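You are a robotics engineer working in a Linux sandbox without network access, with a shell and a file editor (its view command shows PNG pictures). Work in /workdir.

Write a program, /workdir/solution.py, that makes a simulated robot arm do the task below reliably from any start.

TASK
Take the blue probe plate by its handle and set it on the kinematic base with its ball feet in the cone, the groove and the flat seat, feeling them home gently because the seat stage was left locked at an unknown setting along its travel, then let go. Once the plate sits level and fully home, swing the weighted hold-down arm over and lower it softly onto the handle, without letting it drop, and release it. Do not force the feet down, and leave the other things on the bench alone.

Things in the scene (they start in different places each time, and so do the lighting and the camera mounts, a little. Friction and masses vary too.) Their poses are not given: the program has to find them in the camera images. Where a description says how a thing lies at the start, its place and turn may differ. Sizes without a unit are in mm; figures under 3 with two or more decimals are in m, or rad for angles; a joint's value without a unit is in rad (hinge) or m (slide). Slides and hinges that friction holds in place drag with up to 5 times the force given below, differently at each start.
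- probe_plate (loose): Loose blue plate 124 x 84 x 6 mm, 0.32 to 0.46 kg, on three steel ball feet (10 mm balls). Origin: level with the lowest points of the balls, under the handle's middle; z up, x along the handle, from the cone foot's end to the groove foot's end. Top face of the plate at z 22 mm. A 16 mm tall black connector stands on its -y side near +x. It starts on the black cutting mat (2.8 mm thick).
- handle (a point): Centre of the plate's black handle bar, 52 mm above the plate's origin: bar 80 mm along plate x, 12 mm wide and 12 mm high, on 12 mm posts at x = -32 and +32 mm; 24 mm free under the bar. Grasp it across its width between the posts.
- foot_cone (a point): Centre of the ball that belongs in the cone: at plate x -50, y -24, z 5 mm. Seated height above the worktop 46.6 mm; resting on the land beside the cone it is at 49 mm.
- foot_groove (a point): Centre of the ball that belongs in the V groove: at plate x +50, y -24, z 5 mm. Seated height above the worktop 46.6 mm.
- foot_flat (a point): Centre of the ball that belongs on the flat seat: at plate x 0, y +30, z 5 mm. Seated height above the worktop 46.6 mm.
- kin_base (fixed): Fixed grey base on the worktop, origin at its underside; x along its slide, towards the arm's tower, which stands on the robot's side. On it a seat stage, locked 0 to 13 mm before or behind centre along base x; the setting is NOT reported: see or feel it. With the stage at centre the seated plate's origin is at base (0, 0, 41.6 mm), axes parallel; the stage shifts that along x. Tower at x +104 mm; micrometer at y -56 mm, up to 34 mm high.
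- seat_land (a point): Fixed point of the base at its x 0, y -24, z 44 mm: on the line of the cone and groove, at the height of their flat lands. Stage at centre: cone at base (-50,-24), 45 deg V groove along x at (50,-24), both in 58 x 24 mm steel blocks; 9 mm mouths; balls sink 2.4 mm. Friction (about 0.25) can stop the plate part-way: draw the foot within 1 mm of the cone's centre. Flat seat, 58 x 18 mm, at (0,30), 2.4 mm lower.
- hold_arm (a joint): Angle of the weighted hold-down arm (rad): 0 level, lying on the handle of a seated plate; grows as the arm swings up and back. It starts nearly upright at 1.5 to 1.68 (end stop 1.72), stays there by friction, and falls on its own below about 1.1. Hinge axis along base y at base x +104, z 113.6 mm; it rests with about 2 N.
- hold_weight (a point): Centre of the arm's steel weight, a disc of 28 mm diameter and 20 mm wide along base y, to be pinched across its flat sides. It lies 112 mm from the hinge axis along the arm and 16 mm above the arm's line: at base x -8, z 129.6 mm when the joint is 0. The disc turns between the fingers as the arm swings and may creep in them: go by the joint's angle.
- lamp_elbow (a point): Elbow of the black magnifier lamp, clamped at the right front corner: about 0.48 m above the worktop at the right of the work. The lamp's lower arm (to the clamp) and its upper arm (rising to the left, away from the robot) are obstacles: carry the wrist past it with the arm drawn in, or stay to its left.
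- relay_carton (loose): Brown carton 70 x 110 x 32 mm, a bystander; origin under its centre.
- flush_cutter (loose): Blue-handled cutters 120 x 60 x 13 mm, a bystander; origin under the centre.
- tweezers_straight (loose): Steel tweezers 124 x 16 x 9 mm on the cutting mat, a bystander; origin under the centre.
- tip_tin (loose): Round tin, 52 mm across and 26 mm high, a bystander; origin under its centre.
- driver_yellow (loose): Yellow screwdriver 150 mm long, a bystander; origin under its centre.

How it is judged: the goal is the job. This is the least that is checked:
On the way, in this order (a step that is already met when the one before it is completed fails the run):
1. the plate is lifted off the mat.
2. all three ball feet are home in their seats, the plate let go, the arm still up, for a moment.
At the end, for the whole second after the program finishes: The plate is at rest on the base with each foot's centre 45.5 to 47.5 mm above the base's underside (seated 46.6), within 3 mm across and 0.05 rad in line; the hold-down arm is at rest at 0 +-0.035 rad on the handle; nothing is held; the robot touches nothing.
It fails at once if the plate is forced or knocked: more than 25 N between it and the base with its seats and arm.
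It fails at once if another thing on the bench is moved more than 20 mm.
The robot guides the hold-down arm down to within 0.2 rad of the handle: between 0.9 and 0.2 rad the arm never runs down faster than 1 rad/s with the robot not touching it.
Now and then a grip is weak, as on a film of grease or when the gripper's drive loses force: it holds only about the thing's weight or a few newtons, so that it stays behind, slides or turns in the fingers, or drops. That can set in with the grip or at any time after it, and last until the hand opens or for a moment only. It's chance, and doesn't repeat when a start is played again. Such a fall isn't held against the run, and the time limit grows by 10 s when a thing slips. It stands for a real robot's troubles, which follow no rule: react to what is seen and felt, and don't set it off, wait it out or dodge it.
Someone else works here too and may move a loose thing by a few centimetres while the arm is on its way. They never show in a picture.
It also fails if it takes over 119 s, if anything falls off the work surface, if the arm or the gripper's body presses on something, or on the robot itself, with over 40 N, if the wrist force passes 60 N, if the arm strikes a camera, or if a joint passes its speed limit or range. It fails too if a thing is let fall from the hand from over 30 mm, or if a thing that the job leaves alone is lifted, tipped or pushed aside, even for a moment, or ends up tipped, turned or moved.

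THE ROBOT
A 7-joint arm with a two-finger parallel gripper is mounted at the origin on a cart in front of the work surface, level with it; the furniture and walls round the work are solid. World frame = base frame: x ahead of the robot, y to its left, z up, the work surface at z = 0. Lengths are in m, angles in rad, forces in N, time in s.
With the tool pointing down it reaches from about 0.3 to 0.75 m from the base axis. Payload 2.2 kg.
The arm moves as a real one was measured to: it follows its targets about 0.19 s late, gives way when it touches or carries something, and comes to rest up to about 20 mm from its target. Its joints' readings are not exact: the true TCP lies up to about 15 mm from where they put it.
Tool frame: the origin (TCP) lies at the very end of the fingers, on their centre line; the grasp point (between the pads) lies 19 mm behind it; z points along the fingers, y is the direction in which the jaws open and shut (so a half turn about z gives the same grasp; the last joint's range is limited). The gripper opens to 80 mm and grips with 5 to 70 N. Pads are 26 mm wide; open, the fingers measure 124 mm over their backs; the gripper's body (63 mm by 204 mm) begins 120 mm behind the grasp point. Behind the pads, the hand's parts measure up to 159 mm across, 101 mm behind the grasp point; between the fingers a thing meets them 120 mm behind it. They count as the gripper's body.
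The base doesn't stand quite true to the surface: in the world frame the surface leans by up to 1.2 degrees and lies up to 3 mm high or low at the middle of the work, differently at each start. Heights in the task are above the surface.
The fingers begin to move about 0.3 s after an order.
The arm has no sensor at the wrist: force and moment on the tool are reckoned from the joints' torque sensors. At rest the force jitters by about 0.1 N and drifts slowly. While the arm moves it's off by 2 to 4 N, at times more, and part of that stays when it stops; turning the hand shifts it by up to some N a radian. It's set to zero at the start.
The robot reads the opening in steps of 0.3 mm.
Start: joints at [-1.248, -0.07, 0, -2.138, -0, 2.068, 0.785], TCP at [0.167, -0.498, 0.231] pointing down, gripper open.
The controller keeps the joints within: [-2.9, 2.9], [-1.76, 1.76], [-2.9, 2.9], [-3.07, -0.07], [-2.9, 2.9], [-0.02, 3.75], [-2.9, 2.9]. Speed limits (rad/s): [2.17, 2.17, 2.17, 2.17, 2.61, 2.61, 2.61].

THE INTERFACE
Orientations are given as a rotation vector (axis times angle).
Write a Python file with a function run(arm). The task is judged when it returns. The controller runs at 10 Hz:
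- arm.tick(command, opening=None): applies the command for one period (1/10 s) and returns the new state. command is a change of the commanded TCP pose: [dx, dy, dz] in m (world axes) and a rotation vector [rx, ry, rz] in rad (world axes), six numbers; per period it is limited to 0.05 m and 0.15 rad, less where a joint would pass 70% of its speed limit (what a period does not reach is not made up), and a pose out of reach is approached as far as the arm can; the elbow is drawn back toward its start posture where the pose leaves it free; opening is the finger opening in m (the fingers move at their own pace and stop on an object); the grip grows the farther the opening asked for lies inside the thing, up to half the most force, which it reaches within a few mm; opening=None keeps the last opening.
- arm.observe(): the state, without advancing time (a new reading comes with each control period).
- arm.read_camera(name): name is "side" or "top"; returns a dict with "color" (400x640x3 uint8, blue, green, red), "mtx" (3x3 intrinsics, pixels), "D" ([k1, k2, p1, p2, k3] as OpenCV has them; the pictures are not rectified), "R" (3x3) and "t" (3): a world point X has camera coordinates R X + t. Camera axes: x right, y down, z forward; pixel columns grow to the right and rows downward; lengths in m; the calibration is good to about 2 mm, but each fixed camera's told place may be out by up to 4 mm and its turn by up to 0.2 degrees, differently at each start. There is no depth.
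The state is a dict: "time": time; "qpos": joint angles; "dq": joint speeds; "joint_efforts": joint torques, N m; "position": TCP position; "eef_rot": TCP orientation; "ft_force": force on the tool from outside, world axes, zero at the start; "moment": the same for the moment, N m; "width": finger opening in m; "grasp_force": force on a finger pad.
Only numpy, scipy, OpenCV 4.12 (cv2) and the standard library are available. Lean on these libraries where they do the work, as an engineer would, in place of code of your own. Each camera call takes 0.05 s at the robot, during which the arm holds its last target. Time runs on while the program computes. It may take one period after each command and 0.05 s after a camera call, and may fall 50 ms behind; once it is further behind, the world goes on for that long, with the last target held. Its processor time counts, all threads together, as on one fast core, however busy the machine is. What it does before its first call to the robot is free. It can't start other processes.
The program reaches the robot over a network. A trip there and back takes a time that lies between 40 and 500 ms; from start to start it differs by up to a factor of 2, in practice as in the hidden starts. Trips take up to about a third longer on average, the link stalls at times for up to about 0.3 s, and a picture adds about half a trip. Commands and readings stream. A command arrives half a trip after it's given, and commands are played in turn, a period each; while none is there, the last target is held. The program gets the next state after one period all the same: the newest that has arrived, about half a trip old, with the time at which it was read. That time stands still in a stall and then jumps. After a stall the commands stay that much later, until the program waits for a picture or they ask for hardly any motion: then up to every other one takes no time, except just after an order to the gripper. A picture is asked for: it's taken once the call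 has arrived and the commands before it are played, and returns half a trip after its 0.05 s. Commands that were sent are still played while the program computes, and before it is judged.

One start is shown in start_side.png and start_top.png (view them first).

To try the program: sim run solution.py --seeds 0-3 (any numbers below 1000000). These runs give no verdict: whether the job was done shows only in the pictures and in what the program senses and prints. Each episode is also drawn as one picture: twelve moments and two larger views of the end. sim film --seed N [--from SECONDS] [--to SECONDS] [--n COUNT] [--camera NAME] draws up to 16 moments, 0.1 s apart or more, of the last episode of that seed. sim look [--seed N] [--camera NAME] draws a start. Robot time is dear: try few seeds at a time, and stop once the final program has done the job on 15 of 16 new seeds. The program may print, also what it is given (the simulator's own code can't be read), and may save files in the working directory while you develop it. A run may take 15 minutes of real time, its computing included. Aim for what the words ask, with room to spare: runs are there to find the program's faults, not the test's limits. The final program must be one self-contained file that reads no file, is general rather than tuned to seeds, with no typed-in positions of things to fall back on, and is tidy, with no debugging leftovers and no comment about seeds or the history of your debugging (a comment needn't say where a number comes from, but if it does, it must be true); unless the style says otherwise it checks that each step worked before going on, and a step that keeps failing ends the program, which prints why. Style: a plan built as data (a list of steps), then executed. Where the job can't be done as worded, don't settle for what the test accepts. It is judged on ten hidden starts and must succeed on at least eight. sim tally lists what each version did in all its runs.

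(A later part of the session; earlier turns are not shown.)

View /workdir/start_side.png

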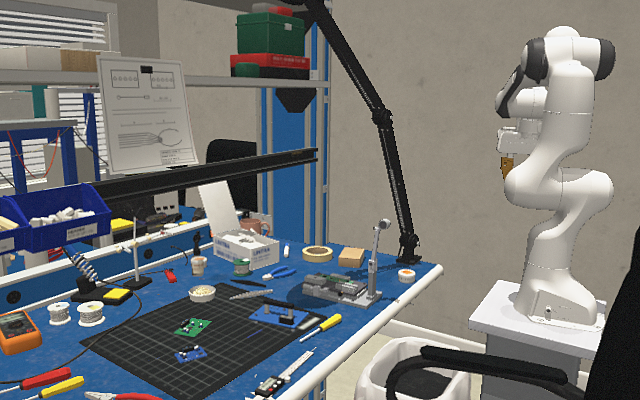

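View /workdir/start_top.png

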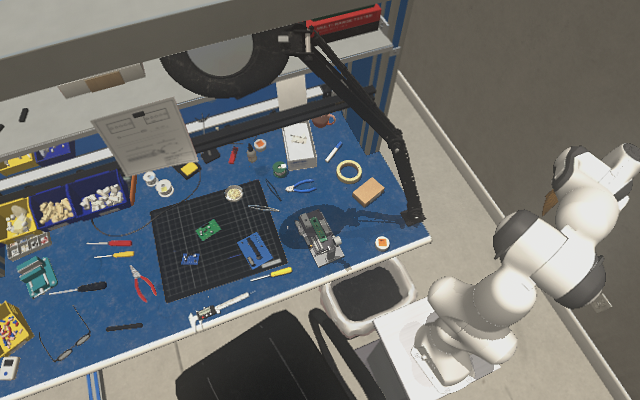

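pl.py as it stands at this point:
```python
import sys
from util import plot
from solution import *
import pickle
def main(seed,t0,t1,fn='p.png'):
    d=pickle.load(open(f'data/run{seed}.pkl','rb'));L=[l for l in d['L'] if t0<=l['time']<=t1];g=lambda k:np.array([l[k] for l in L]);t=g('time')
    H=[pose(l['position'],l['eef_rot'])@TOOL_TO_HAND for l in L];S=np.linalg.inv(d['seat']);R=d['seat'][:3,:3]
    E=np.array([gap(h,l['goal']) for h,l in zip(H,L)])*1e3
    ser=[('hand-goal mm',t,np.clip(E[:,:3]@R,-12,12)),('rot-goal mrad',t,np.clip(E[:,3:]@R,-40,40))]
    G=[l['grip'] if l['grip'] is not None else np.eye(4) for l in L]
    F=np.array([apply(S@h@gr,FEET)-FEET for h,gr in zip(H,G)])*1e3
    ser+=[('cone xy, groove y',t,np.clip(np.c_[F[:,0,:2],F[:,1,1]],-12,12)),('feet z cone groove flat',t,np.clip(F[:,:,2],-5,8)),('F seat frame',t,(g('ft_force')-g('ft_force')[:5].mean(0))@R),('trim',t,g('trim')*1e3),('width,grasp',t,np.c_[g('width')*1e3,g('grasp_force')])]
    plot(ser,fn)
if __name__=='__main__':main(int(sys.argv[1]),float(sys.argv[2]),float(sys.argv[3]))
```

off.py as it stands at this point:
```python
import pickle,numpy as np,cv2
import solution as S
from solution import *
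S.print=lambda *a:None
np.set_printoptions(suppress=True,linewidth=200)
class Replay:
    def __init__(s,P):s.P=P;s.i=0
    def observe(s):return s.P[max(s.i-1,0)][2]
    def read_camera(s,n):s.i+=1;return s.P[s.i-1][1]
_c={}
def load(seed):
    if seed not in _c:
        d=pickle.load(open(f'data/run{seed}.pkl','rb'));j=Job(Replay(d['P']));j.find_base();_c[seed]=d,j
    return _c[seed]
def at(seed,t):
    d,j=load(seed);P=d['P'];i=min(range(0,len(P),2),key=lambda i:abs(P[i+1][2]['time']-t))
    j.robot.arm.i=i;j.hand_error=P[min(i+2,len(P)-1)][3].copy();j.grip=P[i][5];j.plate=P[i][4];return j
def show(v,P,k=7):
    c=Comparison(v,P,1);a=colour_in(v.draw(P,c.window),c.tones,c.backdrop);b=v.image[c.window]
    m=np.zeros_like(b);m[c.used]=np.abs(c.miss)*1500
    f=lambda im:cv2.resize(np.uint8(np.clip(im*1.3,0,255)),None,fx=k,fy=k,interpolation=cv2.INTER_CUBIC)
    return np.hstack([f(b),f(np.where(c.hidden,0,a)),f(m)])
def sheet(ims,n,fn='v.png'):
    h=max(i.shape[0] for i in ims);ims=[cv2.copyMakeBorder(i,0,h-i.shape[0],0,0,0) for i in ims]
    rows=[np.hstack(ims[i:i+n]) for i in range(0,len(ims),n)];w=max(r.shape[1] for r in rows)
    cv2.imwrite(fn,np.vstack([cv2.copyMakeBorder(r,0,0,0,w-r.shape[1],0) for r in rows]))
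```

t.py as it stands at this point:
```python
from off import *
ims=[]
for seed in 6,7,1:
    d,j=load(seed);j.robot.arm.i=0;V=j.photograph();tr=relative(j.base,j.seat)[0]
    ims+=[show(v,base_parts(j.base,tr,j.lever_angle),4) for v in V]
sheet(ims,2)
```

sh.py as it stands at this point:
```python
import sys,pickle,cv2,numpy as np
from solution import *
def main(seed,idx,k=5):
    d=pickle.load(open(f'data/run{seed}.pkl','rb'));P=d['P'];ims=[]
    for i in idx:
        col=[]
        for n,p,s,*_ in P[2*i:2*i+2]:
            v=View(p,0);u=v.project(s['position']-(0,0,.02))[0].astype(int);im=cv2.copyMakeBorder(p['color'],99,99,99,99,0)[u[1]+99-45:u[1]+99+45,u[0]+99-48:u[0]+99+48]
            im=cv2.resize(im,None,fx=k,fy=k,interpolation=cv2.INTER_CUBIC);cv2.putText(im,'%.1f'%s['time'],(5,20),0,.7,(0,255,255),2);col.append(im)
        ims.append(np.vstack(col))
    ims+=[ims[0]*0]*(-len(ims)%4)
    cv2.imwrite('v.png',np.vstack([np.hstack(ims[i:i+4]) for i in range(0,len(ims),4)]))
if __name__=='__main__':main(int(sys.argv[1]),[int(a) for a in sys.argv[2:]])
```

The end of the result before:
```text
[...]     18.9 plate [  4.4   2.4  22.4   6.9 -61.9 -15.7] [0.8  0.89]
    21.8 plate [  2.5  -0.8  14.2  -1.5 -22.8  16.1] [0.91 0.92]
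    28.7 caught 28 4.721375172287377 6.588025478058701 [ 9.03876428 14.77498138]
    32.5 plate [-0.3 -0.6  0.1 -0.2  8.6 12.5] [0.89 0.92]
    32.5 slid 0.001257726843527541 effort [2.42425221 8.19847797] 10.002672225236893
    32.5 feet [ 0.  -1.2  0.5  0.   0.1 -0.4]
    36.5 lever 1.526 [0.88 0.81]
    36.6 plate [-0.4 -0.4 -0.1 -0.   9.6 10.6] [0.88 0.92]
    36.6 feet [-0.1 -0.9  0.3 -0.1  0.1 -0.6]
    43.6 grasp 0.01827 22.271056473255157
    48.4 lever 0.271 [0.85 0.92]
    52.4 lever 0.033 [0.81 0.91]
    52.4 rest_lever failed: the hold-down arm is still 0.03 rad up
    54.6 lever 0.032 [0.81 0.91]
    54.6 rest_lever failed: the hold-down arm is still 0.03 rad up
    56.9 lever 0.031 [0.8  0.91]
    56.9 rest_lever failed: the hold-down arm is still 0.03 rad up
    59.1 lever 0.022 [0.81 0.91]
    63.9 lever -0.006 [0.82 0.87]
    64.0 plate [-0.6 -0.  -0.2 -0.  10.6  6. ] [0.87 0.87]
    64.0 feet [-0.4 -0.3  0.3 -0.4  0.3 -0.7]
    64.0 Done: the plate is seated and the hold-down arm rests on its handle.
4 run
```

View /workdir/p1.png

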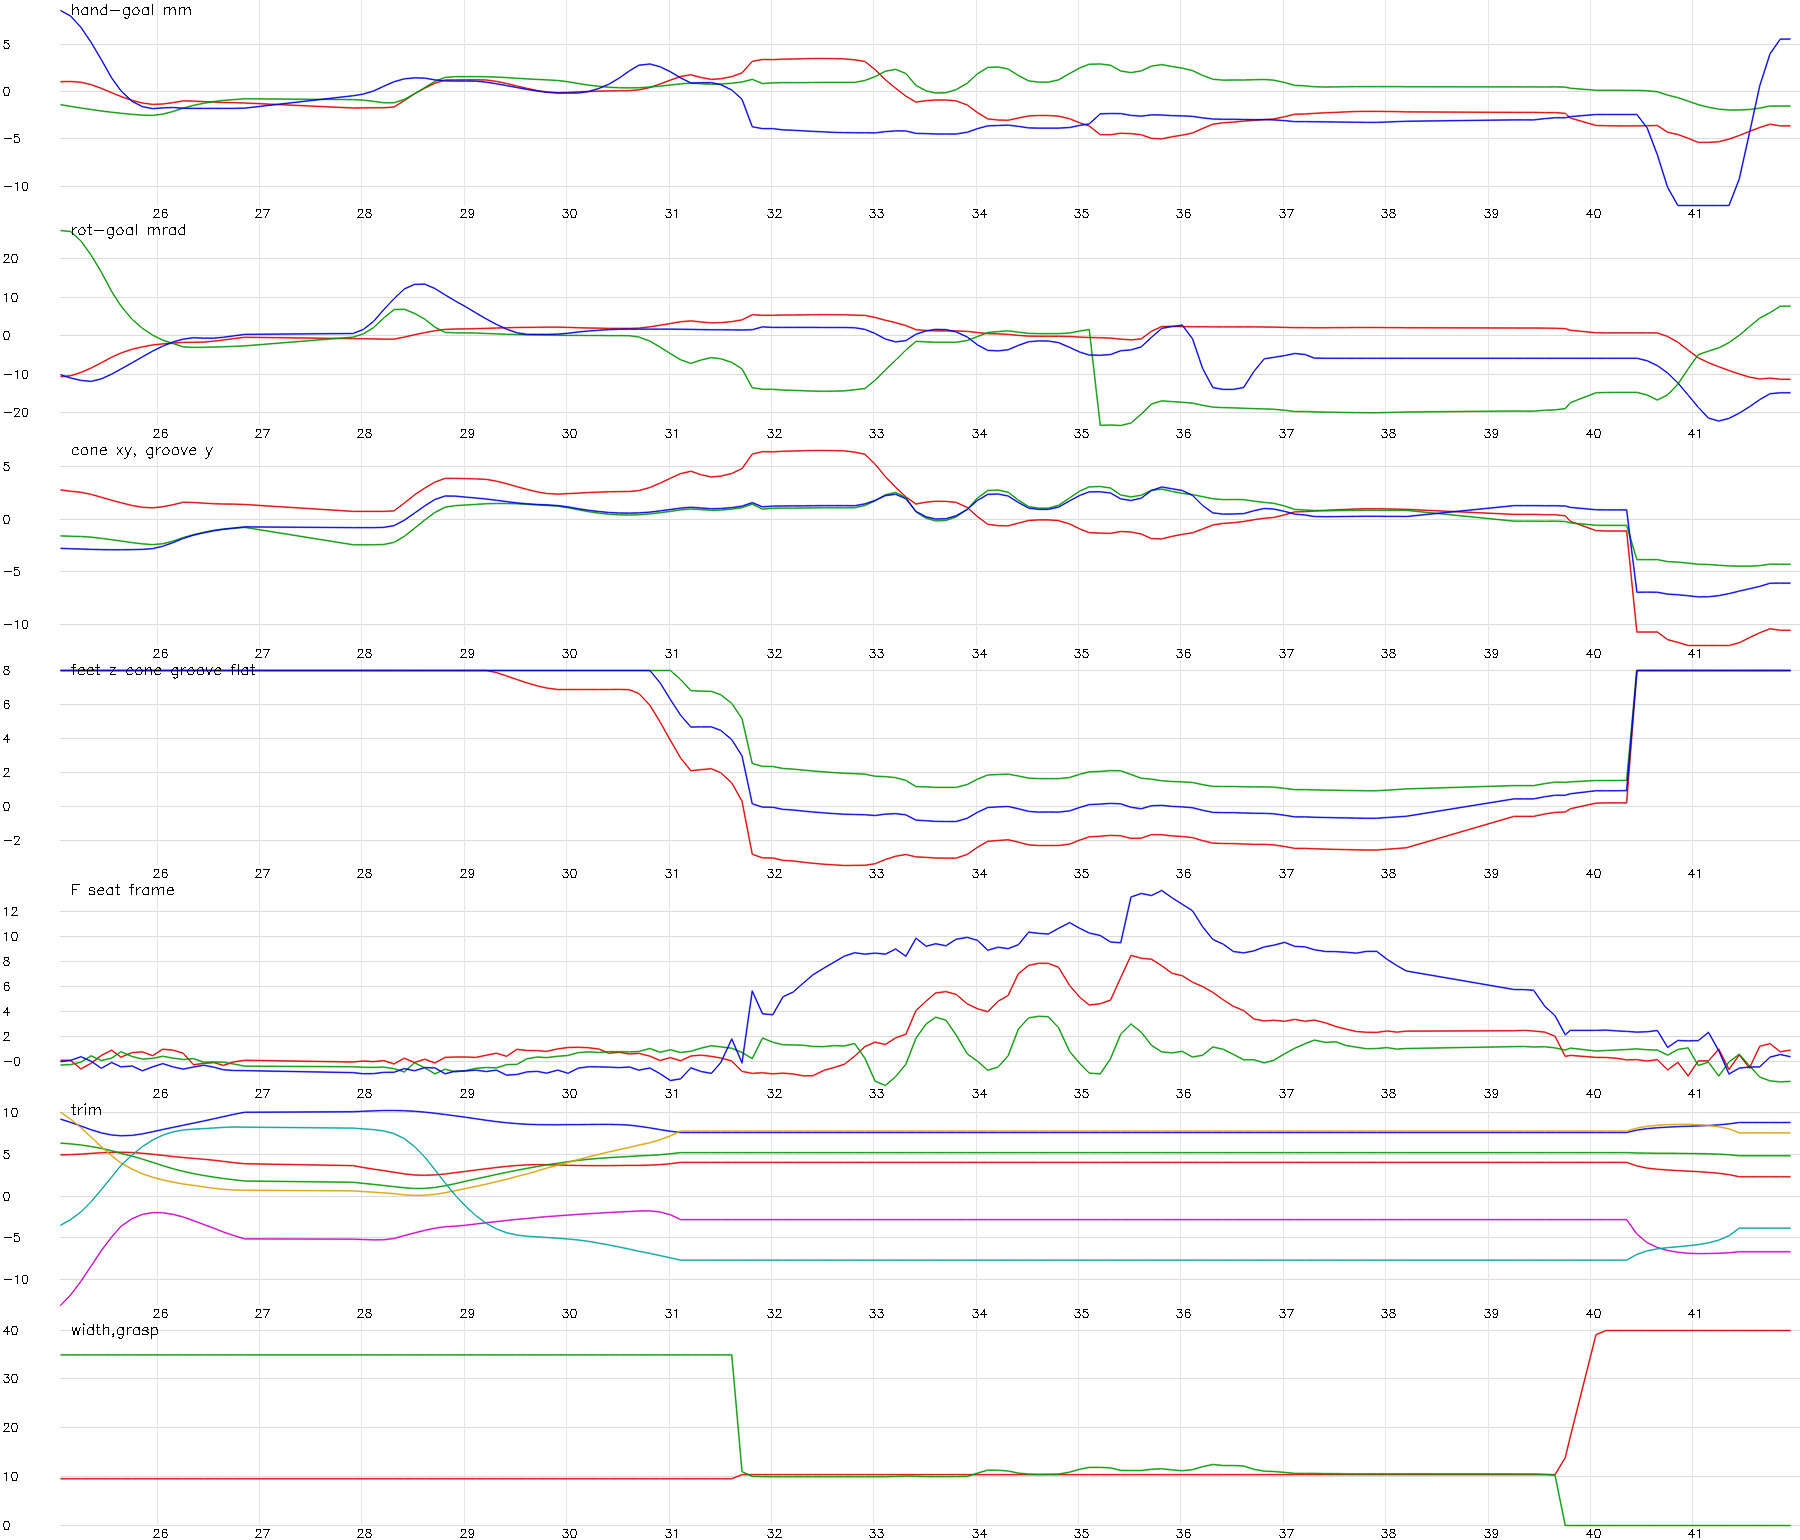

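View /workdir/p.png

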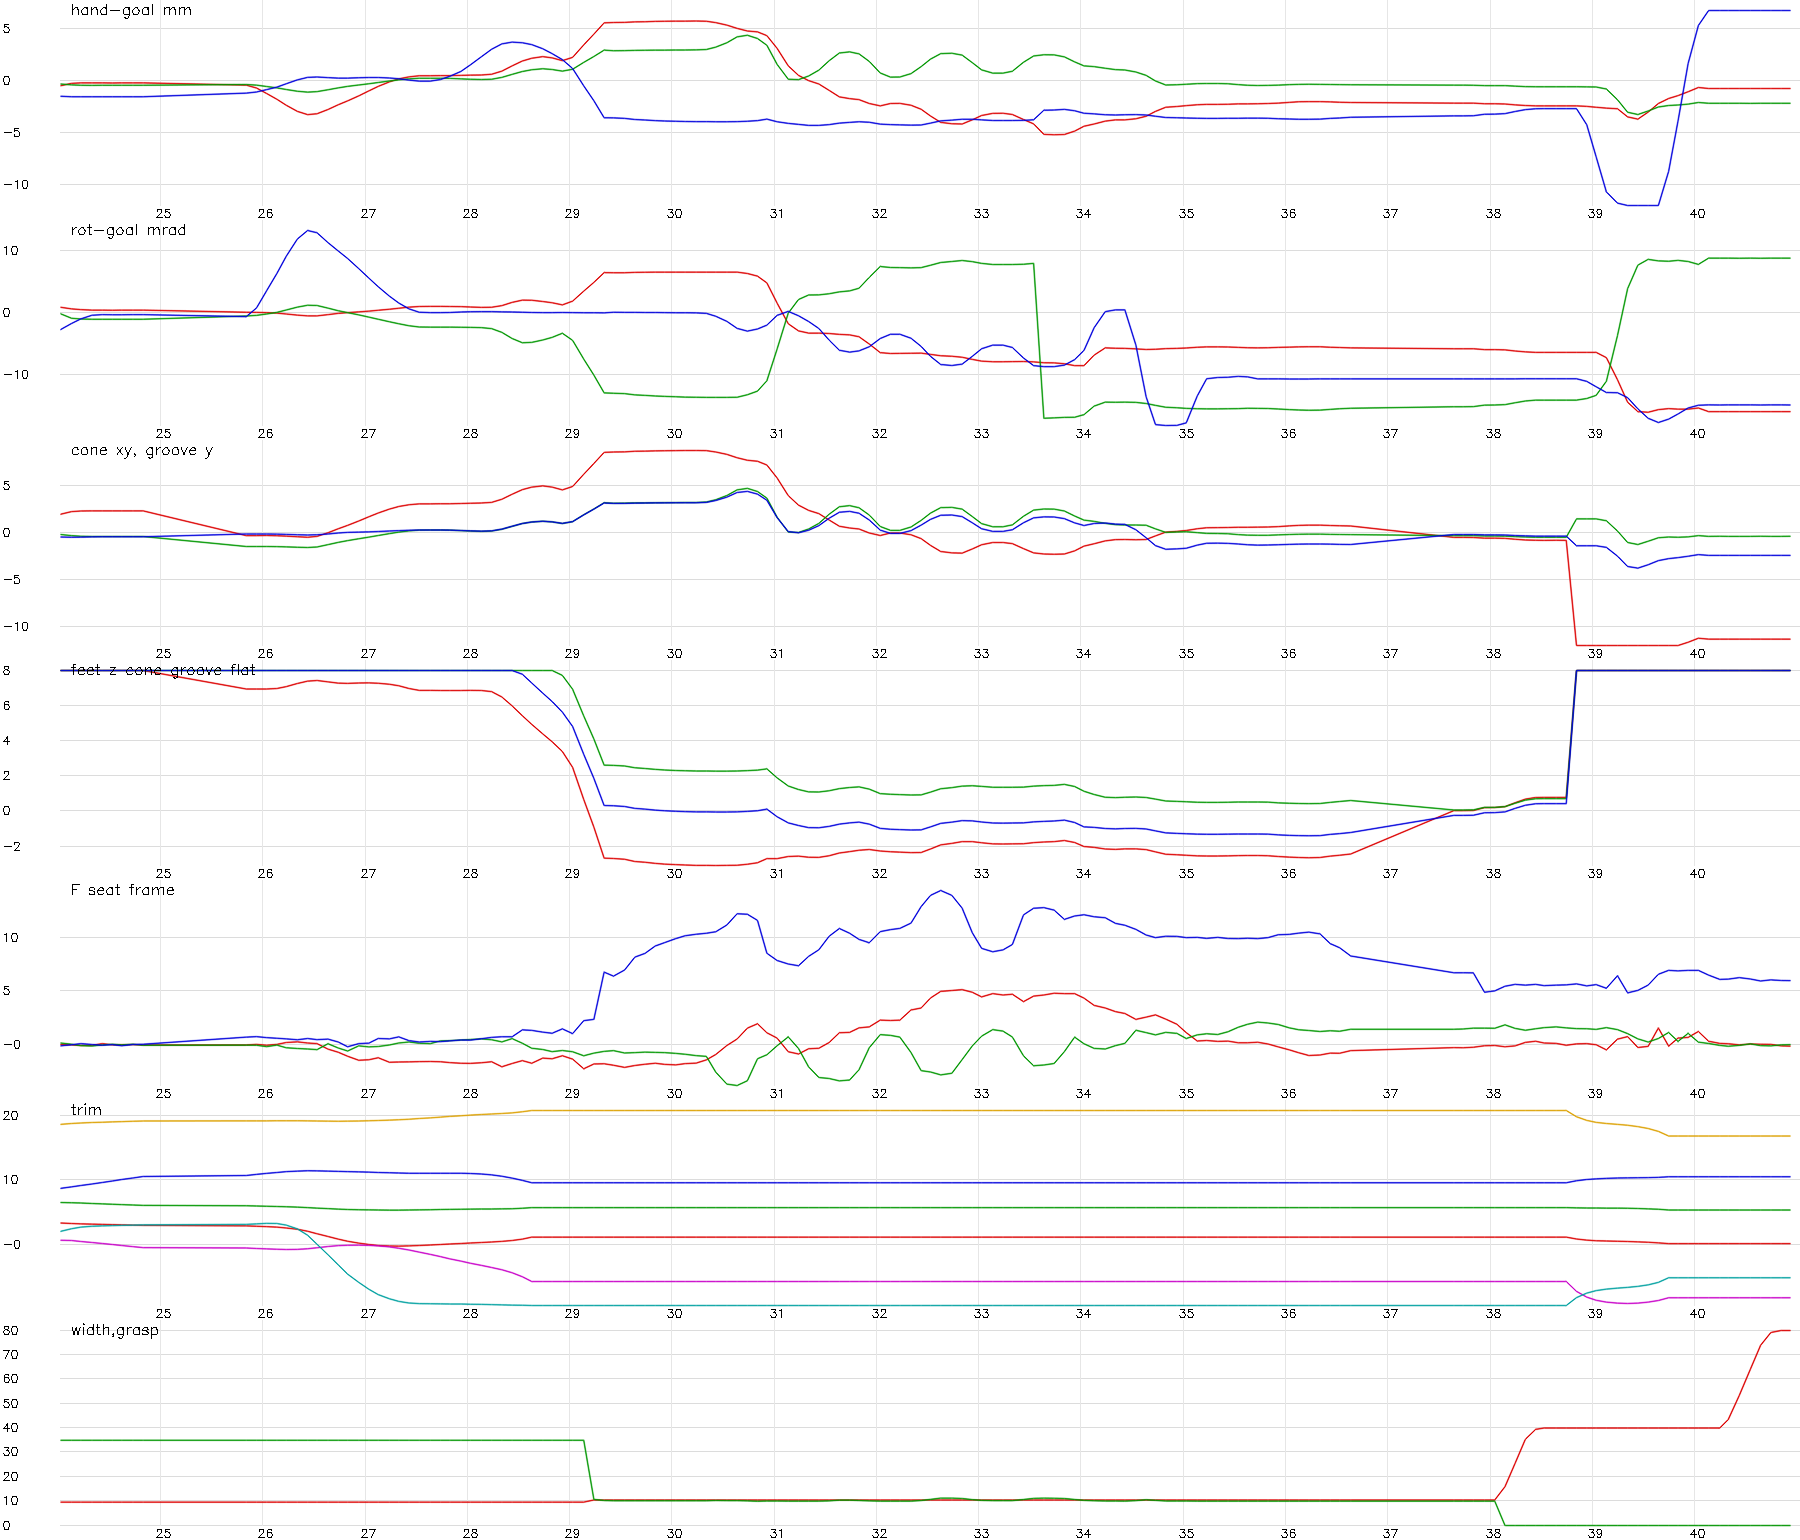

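```bash
cd /workdir; python3 pl.py 10 42 63; cat > t.py <<'E'
from off import *
ims=[]
for seed,t,a in (10,48.4,.271),(10,52.4,.033),(10,59.1,.022),(10,63.9,-.006):
    j=at(seed,t);V=j.look();ims+=[show(v,[(LEVER,lever_pose(j.base,a))],8) for v in V]
sheet(ims,2,'v2.png')
E
python3 t.py; python3 sh.py 10 7 8 9 12
```

View /workdir/p.png

View /workdir/v.png

View /workdir/v2.png

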